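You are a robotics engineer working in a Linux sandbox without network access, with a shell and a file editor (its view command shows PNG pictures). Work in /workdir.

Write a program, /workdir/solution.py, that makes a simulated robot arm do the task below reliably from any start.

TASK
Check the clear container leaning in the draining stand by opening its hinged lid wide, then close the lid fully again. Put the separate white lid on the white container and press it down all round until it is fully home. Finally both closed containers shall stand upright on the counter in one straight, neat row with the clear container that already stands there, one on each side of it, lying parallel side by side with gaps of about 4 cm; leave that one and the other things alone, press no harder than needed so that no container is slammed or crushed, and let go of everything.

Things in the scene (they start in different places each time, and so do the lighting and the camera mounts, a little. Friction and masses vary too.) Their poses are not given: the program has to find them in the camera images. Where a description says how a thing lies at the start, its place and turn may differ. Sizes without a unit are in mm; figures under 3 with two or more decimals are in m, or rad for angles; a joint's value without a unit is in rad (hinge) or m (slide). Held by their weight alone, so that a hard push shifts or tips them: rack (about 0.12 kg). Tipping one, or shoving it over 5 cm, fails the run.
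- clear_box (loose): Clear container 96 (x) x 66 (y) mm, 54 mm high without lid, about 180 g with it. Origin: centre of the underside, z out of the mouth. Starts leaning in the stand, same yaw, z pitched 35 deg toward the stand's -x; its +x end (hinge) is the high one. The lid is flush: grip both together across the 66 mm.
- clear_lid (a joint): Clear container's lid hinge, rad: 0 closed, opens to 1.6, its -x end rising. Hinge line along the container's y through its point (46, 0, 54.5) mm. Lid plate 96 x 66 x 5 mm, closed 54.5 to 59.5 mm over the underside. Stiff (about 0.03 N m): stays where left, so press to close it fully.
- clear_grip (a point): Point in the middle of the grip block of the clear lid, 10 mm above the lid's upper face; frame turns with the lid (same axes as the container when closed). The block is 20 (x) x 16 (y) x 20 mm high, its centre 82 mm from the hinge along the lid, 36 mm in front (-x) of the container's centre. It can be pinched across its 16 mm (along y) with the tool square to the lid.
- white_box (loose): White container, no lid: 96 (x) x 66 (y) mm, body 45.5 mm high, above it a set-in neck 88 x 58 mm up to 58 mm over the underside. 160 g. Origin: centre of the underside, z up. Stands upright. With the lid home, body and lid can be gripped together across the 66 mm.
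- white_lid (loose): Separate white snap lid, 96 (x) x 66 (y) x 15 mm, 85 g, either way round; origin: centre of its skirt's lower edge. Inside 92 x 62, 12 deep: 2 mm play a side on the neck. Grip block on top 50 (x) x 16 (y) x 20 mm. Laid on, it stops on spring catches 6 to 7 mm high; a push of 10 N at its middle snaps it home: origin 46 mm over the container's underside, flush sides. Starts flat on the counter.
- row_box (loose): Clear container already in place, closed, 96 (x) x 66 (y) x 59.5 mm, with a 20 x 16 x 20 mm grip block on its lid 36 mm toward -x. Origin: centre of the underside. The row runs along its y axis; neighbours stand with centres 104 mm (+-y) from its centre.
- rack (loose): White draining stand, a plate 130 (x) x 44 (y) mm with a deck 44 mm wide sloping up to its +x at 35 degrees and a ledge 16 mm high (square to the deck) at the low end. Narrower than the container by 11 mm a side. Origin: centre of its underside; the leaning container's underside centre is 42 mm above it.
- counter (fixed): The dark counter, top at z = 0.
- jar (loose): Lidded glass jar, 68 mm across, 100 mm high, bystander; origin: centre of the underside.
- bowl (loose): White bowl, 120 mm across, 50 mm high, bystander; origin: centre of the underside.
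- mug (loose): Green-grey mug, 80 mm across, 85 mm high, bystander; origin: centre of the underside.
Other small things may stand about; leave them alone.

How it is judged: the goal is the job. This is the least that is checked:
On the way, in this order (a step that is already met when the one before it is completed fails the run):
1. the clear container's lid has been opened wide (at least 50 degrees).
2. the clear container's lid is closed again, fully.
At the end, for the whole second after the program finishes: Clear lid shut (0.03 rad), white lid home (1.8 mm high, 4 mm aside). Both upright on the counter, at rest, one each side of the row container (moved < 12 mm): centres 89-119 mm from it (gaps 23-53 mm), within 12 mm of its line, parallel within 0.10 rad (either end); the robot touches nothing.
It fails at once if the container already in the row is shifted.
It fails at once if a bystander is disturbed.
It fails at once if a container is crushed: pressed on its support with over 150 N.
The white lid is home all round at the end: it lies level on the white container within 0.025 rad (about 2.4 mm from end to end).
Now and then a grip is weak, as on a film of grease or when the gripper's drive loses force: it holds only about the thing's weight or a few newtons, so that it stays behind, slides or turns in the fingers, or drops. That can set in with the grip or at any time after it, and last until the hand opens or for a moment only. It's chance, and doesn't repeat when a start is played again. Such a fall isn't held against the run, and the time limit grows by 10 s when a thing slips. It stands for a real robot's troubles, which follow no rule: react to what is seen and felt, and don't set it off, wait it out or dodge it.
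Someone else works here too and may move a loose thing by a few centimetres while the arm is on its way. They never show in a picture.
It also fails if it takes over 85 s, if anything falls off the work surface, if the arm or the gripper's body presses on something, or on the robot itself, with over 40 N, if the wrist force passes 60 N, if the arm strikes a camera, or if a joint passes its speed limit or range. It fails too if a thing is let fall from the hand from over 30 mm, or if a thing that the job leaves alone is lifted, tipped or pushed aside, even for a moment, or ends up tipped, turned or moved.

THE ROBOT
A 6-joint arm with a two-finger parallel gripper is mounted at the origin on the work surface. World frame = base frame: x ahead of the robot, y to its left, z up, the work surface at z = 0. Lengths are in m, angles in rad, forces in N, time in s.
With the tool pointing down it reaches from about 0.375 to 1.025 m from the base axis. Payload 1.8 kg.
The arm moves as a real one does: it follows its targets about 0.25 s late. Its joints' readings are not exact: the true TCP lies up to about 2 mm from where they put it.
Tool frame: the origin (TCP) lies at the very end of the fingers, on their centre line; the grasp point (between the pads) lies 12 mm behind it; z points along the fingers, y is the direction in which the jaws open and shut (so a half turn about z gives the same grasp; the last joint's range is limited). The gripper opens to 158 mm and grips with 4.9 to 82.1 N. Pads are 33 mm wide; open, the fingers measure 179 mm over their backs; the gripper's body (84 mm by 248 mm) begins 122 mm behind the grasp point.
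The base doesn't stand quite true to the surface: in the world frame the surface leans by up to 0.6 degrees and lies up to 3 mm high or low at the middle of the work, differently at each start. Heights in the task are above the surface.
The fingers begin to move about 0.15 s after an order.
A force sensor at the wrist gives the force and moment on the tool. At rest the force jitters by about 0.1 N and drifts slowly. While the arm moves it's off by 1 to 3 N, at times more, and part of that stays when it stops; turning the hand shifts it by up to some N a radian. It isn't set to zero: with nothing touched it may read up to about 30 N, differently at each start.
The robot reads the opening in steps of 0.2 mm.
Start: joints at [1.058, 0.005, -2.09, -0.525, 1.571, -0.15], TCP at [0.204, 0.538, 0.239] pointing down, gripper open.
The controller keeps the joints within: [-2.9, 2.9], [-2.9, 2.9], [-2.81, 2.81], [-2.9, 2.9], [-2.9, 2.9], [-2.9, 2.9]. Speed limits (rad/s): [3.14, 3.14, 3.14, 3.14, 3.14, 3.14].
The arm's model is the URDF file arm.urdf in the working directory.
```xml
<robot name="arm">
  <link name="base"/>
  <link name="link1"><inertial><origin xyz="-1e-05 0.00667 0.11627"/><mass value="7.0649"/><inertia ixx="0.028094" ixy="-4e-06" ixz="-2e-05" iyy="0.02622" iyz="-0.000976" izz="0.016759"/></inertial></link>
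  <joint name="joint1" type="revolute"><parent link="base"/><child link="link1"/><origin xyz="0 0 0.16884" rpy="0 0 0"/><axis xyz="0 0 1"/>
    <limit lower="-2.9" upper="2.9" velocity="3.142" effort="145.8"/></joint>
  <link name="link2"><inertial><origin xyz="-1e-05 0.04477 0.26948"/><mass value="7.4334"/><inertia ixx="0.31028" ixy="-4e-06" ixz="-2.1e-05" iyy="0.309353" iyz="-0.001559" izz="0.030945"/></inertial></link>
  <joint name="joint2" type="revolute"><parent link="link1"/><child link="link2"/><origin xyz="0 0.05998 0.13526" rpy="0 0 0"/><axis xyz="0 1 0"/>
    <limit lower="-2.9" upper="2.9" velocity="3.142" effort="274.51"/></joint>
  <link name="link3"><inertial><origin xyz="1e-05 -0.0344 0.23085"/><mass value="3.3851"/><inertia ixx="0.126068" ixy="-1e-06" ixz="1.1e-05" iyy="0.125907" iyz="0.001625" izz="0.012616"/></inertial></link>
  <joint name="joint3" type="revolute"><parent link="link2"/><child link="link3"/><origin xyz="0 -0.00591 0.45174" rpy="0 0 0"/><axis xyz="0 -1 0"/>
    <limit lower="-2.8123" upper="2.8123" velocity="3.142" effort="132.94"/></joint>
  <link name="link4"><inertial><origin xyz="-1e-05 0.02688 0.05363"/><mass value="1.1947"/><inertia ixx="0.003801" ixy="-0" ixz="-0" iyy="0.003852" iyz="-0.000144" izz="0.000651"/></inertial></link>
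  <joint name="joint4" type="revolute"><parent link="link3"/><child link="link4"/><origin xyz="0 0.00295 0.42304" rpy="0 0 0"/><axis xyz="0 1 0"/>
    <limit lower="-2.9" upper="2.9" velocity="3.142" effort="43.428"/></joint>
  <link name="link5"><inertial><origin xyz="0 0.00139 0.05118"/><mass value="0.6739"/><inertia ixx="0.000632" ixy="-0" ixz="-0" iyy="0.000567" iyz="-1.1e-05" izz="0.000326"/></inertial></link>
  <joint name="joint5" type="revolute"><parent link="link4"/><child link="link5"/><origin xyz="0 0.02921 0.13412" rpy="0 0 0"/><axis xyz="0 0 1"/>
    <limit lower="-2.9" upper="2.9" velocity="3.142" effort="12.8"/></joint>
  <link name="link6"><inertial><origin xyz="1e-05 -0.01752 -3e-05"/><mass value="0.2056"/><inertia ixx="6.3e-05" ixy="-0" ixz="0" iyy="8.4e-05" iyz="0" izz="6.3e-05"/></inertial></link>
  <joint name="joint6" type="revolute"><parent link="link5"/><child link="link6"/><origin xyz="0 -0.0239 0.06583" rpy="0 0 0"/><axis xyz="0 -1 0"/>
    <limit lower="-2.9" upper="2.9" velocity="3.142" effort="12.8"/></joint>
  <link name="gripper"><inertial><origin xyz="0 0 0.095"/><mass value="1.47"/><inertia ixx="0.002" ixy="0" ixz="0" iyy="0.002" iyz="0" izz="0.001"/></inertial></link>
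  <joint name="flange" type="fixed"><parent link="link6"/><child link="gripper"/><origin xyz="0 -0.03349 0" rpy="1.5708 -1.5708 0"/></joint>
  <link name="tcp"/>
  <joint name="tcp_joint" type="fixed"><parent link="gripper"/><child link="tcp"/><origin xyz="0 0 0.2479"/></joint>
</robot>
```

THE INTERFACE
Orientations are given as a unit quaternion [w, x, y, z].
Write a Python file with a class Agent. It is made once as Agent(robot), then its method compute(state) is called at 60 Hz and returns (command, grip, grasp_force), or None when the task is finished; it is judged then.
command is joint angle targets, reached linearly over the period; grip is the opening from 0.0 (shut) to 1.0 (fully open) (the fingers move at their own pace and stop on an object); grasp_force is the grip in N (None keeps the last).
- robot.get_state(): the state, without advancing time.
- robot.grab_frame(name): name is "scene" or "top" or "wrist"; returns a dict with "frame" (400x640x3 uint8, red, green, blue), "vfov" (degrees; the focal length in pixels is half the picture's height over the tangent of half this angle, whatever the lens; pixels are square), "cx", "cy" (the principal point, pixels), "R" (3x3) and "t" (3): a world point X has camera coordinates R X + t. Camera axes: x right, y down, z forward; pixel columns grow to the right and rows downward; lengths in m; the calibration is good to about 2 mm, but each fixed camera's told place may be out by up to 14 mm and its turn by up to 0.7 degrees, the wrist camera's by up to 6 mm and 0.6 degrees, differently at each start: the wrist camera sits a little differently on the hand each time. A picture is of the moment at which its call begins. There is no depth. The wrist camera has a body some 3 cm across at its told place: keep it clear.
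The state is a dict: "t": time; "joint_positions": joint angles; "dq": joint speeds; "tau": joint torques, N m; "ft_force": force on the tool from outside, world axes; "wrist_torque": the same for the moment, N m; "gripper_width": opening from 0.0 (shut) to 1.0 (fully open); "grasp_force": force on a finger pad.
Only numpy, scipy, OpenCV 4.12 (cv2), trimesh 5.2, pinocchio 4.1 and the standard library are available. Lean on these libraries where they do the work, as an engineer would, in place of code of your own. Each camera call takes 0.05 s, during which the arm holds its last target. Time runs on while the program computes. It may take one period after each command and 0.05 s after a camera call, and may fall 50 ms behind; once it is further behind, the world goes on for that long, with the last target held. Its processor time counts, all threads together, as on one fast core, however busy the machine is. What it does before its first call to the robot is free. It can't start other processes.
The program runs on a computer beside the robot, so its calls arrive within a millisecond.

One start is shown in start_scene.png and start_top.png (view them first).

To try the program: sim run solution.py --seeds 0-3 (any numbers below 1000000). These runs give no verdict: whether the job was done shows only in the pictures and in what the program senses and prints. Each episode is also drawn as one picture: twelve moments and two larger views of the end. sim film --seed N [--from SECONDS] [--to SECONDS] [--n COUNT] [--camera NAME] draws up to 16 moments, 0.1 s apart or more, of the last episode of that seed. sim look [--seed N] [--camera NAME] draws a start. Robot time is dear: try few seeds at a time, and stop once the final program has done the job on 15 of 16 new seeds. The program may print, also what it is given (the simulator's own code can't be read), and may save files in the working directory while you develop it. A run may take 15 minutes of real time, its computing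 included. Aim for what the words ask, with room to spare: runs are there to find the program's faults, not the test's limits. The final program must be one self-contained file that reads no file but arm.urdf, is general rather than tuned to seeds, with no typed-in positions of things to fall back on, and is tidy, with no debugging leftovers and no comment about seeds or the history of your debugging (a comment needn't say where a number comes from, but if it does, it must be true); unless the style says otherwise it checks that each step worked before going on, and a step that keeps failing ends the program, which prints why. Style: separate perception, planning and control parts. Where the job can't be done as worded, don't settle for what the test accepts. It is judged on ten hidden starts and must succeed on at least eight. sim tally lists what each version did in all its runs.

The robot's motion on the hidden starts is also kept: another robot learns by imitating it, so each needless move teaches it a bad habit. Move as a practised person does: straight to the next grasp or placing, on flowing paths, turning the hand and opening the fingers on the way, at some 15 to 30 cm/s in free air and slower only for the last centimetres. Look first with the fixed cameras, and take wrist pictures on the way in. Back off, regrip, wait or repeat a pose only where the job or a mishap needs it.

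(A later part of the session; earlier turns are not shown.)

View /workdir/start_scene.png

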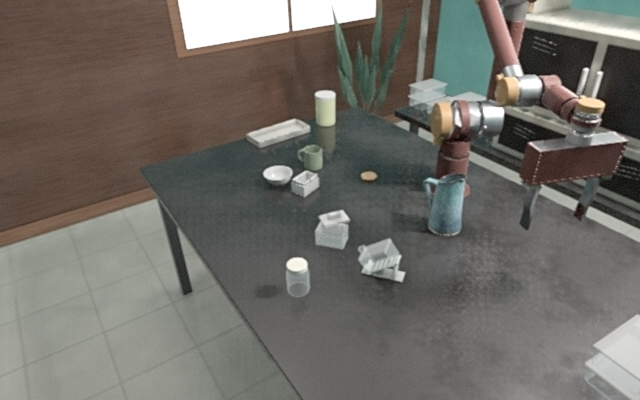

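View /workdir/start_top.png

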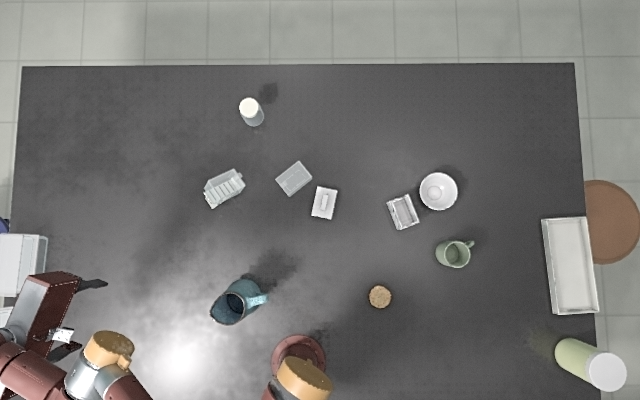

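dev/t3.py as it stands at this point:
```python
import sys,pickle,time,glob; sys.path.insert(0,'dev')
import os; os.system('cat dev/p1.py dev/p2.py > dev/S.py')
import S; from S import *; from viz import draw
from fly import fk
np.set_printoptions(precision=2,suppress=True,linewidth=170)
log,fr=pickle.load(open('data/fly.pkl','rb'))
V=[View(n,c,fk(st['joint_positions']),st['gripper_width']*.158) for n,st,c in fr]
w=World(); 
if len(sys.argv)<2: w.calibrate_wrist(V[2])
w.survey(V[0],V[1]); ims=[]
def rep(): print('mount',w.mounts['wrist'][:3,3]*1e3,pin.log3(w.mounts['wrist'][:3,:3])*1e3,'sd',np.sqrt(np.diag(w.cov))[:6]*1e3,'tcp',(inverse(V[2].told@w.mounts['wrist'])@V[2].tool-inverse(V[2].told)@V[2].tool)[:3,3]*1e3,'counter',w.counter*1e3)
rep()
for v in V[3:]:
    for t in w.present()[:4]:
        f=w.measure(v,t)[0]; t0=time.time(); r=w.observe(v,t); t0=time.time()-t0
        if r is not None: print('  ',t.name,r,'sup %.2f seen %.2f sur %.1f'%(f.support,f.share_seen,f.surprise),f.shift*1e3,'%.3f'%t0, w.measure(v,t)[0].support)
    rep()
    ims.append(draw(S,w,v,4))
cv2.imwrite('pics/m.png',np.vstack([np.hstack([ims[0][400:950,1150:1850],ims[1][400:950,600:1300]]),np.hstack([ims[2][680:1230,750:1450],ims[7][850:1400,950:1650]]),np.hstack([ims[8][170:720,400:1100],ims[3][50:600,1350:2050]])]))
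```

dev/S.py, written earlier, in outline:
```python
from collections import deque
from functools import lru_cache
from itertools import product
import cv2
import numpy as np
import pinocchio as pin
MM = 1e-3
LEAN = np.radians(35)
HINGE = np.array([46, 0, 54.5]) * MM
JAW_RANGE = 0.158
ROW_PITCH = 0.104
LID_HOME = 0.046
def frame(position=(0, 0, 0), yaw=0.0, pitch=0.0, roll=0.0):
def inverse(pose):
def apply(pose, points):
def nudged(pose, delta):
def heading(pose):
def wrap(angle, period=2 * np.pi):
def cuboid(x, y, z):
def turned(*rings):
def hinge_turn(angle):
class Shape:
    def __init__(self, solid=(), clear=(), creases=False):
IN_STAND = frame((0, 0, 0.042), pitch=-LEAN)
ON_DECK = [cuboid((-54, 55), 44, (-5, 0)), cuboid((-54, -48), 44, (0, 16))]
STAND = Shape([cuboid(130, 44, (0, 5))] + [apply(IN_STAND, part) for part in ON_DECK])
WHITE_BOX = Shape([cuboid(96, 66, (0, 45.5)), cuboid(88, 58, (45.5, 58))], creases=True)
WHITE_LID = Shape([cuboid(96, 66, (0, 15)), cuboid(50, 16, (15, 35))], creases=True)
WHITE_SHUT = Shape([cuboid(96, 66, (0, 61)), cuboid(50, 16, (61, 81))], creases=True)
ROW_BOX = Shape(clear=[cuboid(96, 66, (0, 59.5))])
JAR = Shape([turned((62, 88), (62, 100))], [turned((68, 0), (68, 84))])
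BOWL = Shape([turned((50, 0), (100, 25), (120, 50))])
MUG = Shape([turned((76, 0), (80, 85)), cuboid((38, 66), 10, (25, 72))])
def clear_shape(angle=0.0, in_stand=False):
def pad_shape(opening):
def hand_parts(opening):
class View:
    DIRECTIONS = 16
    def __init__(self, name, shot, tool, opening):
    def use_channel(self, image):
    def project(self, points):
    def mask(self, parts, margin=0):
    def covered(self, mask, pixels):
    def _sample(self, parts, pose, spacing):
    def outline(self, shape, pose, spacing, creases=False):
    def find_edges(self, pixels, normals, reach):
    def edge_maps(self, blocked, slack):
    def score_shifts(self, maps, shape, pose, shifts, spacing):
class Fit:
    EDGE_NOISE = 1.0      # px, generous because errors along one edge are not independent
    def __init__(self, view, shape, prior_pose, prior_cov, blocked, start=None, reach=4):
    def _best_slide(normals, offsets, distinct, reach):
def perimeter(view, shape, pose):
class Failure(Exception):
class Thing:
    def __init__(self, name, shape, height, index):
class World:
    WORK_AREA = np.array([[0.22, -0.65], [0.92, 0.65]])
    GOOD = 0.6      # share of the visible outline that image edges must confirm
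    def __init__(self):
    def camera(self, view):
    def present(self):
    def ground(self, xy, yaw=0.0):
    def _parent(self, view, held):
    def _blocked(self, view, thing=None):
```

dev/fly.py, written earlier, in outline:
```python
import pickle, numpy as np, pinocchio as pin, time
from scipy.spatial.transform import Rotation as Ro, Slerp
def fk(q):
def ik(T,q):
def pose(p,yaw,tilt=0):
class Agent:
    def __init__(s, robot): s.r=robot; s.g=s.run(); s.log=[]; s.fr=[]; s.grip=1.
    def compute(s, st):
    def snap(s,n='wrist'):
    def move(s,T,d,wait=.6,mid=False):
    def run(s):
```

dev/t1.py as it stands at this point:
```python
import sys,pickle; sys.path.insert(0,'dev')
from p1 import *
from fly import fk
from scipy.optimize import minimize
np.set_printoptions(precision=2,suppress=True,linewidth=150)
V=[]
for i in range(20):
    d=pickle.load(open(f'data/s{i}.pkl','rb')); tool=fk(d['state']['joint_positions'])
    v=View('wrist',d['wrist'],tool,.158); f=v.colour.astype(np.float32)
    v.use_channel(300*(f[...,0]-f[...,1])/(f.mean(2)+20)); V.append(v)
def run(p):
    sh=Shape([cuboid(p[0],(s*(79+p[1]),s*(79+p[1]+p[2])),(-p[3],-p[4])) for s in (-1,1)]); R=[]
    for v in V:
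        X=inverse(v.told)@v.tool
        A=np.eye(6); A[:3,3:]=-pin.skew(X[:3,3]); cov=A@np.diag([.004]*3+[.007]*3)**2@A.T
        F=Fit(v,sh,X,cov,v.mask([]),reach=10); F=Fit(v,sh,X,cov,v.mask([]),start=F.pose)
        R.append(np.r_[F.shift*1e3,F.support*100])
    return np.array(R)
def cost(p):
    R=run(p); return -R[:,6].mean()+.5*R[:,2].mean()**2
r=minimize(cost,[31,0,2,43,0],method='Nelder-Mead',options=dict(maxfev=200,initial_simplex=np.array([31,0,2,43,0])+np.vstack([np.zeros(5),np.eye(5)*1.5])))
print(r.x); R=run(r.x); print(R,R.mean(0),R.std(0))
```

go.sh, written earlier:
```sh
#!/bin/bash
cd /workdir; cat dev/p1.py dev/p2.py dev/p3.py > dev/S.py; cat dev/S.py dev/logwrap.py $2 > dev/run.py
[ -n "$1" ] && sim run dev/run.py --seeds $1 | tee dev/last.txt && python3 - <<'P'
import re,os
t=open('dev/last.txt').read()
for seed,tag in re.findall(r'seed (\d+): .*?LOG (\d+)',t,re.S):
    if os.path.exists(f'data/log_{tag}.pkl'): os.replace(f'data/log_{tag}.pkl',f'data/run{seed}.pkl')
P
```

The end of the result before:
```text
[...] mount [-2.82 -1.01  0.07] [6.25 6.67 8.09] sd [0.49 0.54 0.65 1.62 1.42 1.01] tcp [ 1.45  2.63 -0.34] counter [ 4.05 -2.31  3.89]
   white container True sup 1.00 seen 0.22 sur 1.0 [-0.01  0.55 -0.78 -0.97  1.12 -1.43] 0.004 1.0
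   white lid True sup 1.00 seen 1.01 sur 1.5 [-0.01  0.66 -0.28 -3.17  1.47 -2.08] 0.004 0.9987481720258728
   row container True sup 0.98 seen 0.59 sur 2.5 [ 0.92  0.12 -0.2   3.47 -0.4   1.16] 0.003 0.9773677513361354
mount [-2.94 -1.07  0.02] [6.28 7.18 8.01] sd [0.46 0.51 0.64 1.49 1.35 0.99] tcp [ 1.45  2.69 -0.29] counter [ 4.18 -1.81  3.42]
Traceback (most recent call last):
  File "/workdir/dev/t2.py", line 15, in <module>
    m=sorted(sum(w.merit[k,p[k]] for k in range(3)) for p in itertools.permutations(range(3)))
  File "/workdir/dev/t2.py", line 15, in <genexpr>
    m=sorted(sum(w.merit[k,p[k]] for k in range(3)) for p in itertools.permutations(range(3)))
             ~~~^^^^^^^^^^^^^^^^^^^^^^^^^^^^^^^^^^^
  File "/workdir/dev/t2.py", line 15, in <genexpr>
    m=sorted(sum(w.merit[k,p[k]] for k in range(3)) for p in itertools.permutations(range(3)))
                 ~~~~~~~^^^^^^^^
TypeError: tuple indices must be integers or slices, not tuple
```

```bash
cd /workdir; python3 dev/t3.py | head -12; cat > dev/t1.py <<'E'
import sys,pickle; sys.path.insert(0,'dev')
import S; from S import *
from fly import fk
np.set_printoptions(precision=2,suppress=True,linewidth=150)
R=[]
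for i in range(60):
    d=pickle.load(open(f'data/s{i}.pkl','rb')); tool=fk(d['state']['joint_positions'])
    v=View('wrist',d['wrist'],tool,.158); w=World(); w.calibrate_wrist(v)
    seen,_,cov=w._linearise(v,np.eye(4))
    R.append(np.r_[(seen-inverse(v.told)@tool)[:3,3]*1e3,Fit(v,pad_shape(.158),seen,cov,v.mask([])).support])
R=np.array(R); print(R.T,R.mean(0),R.std(0))
E
python3 dev/t1.py
```

```text
mount [-1.68 -1.67  1.48] [0.87 1.16 0.52] sd [1.02 1.05 1.   4.47 4.02 3.22] tcp [ 1.42  1.88 -1.52] counter [ 1.06 -2.33  4.46]
   clear container True sup 0.93 seen 1.69 sur 2.1 [-1.72  3.2  -1.51  2.2  -4.84 -9.72] 0.005 0.919738725344375
   row container True sup 0.99 seen 0.47 sur 1.5 [ 0.7  -3.24  0.02 -0.46  0.61 -6.39] 0.003 0.9889978074459548
mount [-1.96 -1.83  1.62] [-0.07  2.66  2.75] sd [0.84 0.9  0.92 3.74 3.2  2.84] tcp [ 1.41  1.85 -1.65] counter [ 1.62 -4.39  6.96]
   clear container True sup 0.81 seen 1.75 sur 2.0 [ 0.21  0.96  0.36 -4.27 -0.67 -3.13] 0.005 0.816793868530741
   row container True sup 0.99 seen 1.00 sur 1.2 [ 1.64  0.16  1.37  1.05 -1.89 -2.21] 0.003 0.9924105934802514
mount [-2.03 -1.76  1.51] [-0.03  3.09  4.68] sd [0.77 0.84 0.9  3.38 2.87 2.33] tcp [ 1.42  1.82 -1.55] counter [ 1.1  -5.75  7.52]
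   clear container True sup 0.74 seen 1.44 sur 9.8 [-2.98  2.79  1.36 -8.16 -2.2  -3.36] 0.004 0.7476167289987847
   white lid True sup 1.00 seen 0.28 sur 0.9 [ 1.07 -0.21 -0.15  1.54  0.07  4.55] 0.004 1.0
mount [-2.13 -0.87  0.4 ] [5.58 3.66 3.99] sd [0.68 0.7  0.79 2.41 2.23 2.18] tcp [ 1.37  2.26 -0.61] counter [ 1.76 -4.56  9.72]
   clear container True sup 0.74 seen 0.33 sur 3.5 [ 0.66  1.37 -0.74 -2.88 -0.56 -0.55] 0.003 0.7460806955876136
   white container True sup 0.96 seen 0.29 sur 1.3 [ 2.23 -0.18 -0.75  0.86 -0.38 -1.09] 0.003 0.9672238297493028
[[-3.53  1.46  0.    1.4   1.91  2.22  1.85 -1.58 -1.45  2.79  4.56 -1.77 -0.63  3.75 -5.24  1.23 -0.43 -0.33  1.49 -2.55  0.    1.06  0.77  1.44
  -4.53  4.36 -3.86 -1.5  -1.97  0.    1.47  5.37 -0.07  0.4  -1.67  3.25  2.64  0.    3.    1.25 -3.98  0.07  0.9  -1.71 -0.17  0.49 -0.85 -2.28
  -3.58 -2.45  2.02  2.4   0.    0.91 -1.02 -0.5   2.44  0.64 -1.52 -1.58]
 [ 2.04  1.88  0.   -0.59  3.9  -1.72  0.85  2.12  2.02  0.31  4.03  3.09 -2.04  0.52  0.7   3.44  4.51 -2.14  3.93  0.85  0.   -0.21  4.15 -0.65
  -4.37 -0.52  1.73  5.96 -3.47  0.    3.87 -2.19 -5.45 -1.4   3.06  3.16 -1.38  0.   -0.95  4.44 -0.32 -2.23 -3.87  0.45 -3.56  0.55 -1.73  1.83
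  -5.34 -4.32  0.99 -1.03  0.   -1.37 -1.09 -1.4  -3.98 -1.87 -3.46 -1.56]
 [ 1.11 -1.41  0.   -0.09  1.    0.   -1.77  0.7   0.74  0.47 -0.34 -1.2  -2.14 -0.66 -2.44  1.85 -0.7  -2.53 -1.93 -0.32  0.   -0.54 -2.66 -0.04
  -0.19  2.74  1.67  1.23  2.76  0.    1.29 -1.02 -0.58 -0.29  3.29  0.57  1.82  0.   -1.49  1.84  5.87  0.7  -2.05  1.29 -0.87  3.6   0.39  0.21
   1.02  4.39  0.35  0.62  0.   -0.77 -0.9  -3.82  0.44 -2.27 -0.33  0.6 ]
 [ 0.79  0.63  0.68  0.7   0.76  0.73  0.87  0.89  0.89  0.8   0.63  0.63  0.72  0.8   0.73  0.78  0.72  0.87  0.74  0.82  0.55  0.89  0.85  0.67
   0.83  0.83  0.71  0.8   0.83  0.55  0.8   0.85  0.82  0.61  0.78  0.7   0.78  0.58  0.82  0.75  0.84  0.62  0.84  0.75  0.88  0.69  0.66  0.7
   0.76  0.7   0.88  0.84  0.42  0.72  0.63  0.63  0.77  0.69  0.72  0.91]] [0.11 0.   0.15 0.75] [2.28 2.67 1.74 0.1 ]
```

```bash
cd /workdir; for k in 130 100 70; do sed -i -E "s/use_channel\([0-9]+ \*/use_channel($k */" dev/p2.py; dev/go.sh; python3 dev/t1.py | tail -1 | cut -d']' -f3-; python3 dev/t3.py | grep mount | sed -n '1p;$p'; done; python3 dev/t3.py nopad | tail -1; sed -i -E "s/use_channel\([0-9]+ \*/use_channel(100 */" dev/p2.py; dev/go.sh; python3 dev/t1.py
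```

```text
 [0.04 0.03 0.49 0.76] [2.23 2.7  2.32 0.09]
mount [0. 0. 0.] [0. 0. 0.] sd [3. 3. 3. 5. 5. 5.] tcp [0. 0. 0.] counter [ 1.06 -2.33  4.46]
mount [-2.78 -2.7   0.7 ] [ 4.33  5.88 10.04] sd [0.58 0.72 0.95 1.62 1.5  0.99] tcp [ 1.67  3.87 -0.9 ] counter [ 3.05 -2.75  3.29]
 [-0.03  0.36  0.62  0.73] [2.29 2.8  2.36 0.08]
mount [-1.61 -3.98  0.6 ] [1.86 1.41 3.32] sd [1.04 1.03 1.   4.44 4.   3.14] tcp [ 1.38  4.47 -0.67] counter [ 1.06 -2.33  4.46]
mount [-2.53 -3.44  0.9 ] [2.62 5.42 9.66] sd [0.46 0.49 0.63 1.43 1.34 0.92] tcp [ 1.52  4.2  -1.06] counter [ 2.63 -3.72  3.46]
 [-0.26  0.18  0.34  0.55] [1.6  1.9  1.93 0.11]
mount [0. 0. 0.] [0. 0. 0.] sd [3. 3. 3. 5. 5. 5.] tcp [0. 0. 0.] counter [ 1.06 -2.33  4.46]
mount [-2.78 -2.7   0.7 ] [ 4.33  5.88 10.04] sd [0.58 0.72 0.95 1.62 1.5  0.99] tcp [ 1.67  3.87 -0.9 ] counter [ 3.05 -2.75  3.29]
mount [-2.78 -2.7   0.7 ] [ 4.33  5.88 10.04] sd [0.58 0.72 0.95 1.62 1.5  0.99] tcp [ 1.67  3.87 -0.9 ] counter [ 3.05 -2.75  3.29]
[[-3.53  1.42  1.96  0.15  1.83  2.29  1.84 -1.57 -1.45  3.08  0.   -3.89 -0.65  3.99 -5.07  1.33 -0.08 -0.36  1.47 -2.72  1.42  1.04  0.73  0.21
  -4.67  4.36 -3.96 -1.55 -2.24  0.05  0.54  5.33 -0.2  -1.04 -1.65  2.96  2.63 -0.64  2.78  1.35 -3.98  1.65  0.83 -1.46 -0.19  0.51  0.52 -2.31
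  -3.59 -2.21  1.99  2.4  -0.81  0.   -3.42  0.    2.24 -0.11  0.   -1.58]
 [ 1.99  4.48 -4.3   1.41  4.01 -1.64  0.85  2.15  2.02  0.44  0.    3.39 -1.45  0.63  0.84  3.61  4.58 -2.16  4.44  1.02  0.67 -0.24  4.12  1.51
  -4.44 -0.54  2.01  5.92 -3.55  3.43  4.4  -2.21 -5.46  0.68  3.85  3.55 -1.47 -0.48 -1.11  4.51 -0.32 -1.31 -3.89  0.58 -3.56  1.84 -2.51  1.84
  -5.38 -3.02  0.97 -1.04  3.92  0.   -1.18  0.   -4.06 -1.35  0.   -1.57]
 [ 1.12 -0.56  1.86 -2.19  1.16 -0.1  -1.76  0.69  0.75 -0.04  0.    2.62 -2.04 -1.09 -2.69  1.68 -1.32 -2.47 -1.82 -0.01  3.79 -0.47 -2.56 -2.52
   0.03  2.75  1.89  1.32  3.19  3.64 -1.37 -0.9  -0.37 -2.94  3.48  1.14  2.09  4.63 -1.08  1.65  5.88 -1.93 -1.92  0.89 -0.85  3.87  4.48  0.25
   1.08  5.46  0.41  0.63  6.97  0.    3.39  0.    0.9  -4.2   0.    0.62]
 [ 0.68  0.68  0.66  0.76  0.7   0.61  0.86  0.84  0.87  0.7   0.57  0.77  0.71  0.72  0.64  0.65  0.62  0.82  0.72  0.7   0.82  0.83  0.8   0.78
   0.77  0.74  0.71  0.77  0.75  0.62  0.85  0.75  0.74  0.76  0.78  0.59  0.69  0.69  0.74  0.65  0.82  0.66  0.77  0.66  0.8   0.76  0.8   0.62
   0.64  0.83  0.83  0.76  0.81  0.57  0.85  0.59  0.7   0.72  0.58  0.84]] [-0.03  0.36  0.62  0.73] [2.29 2.8  2.36 0.08]
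```

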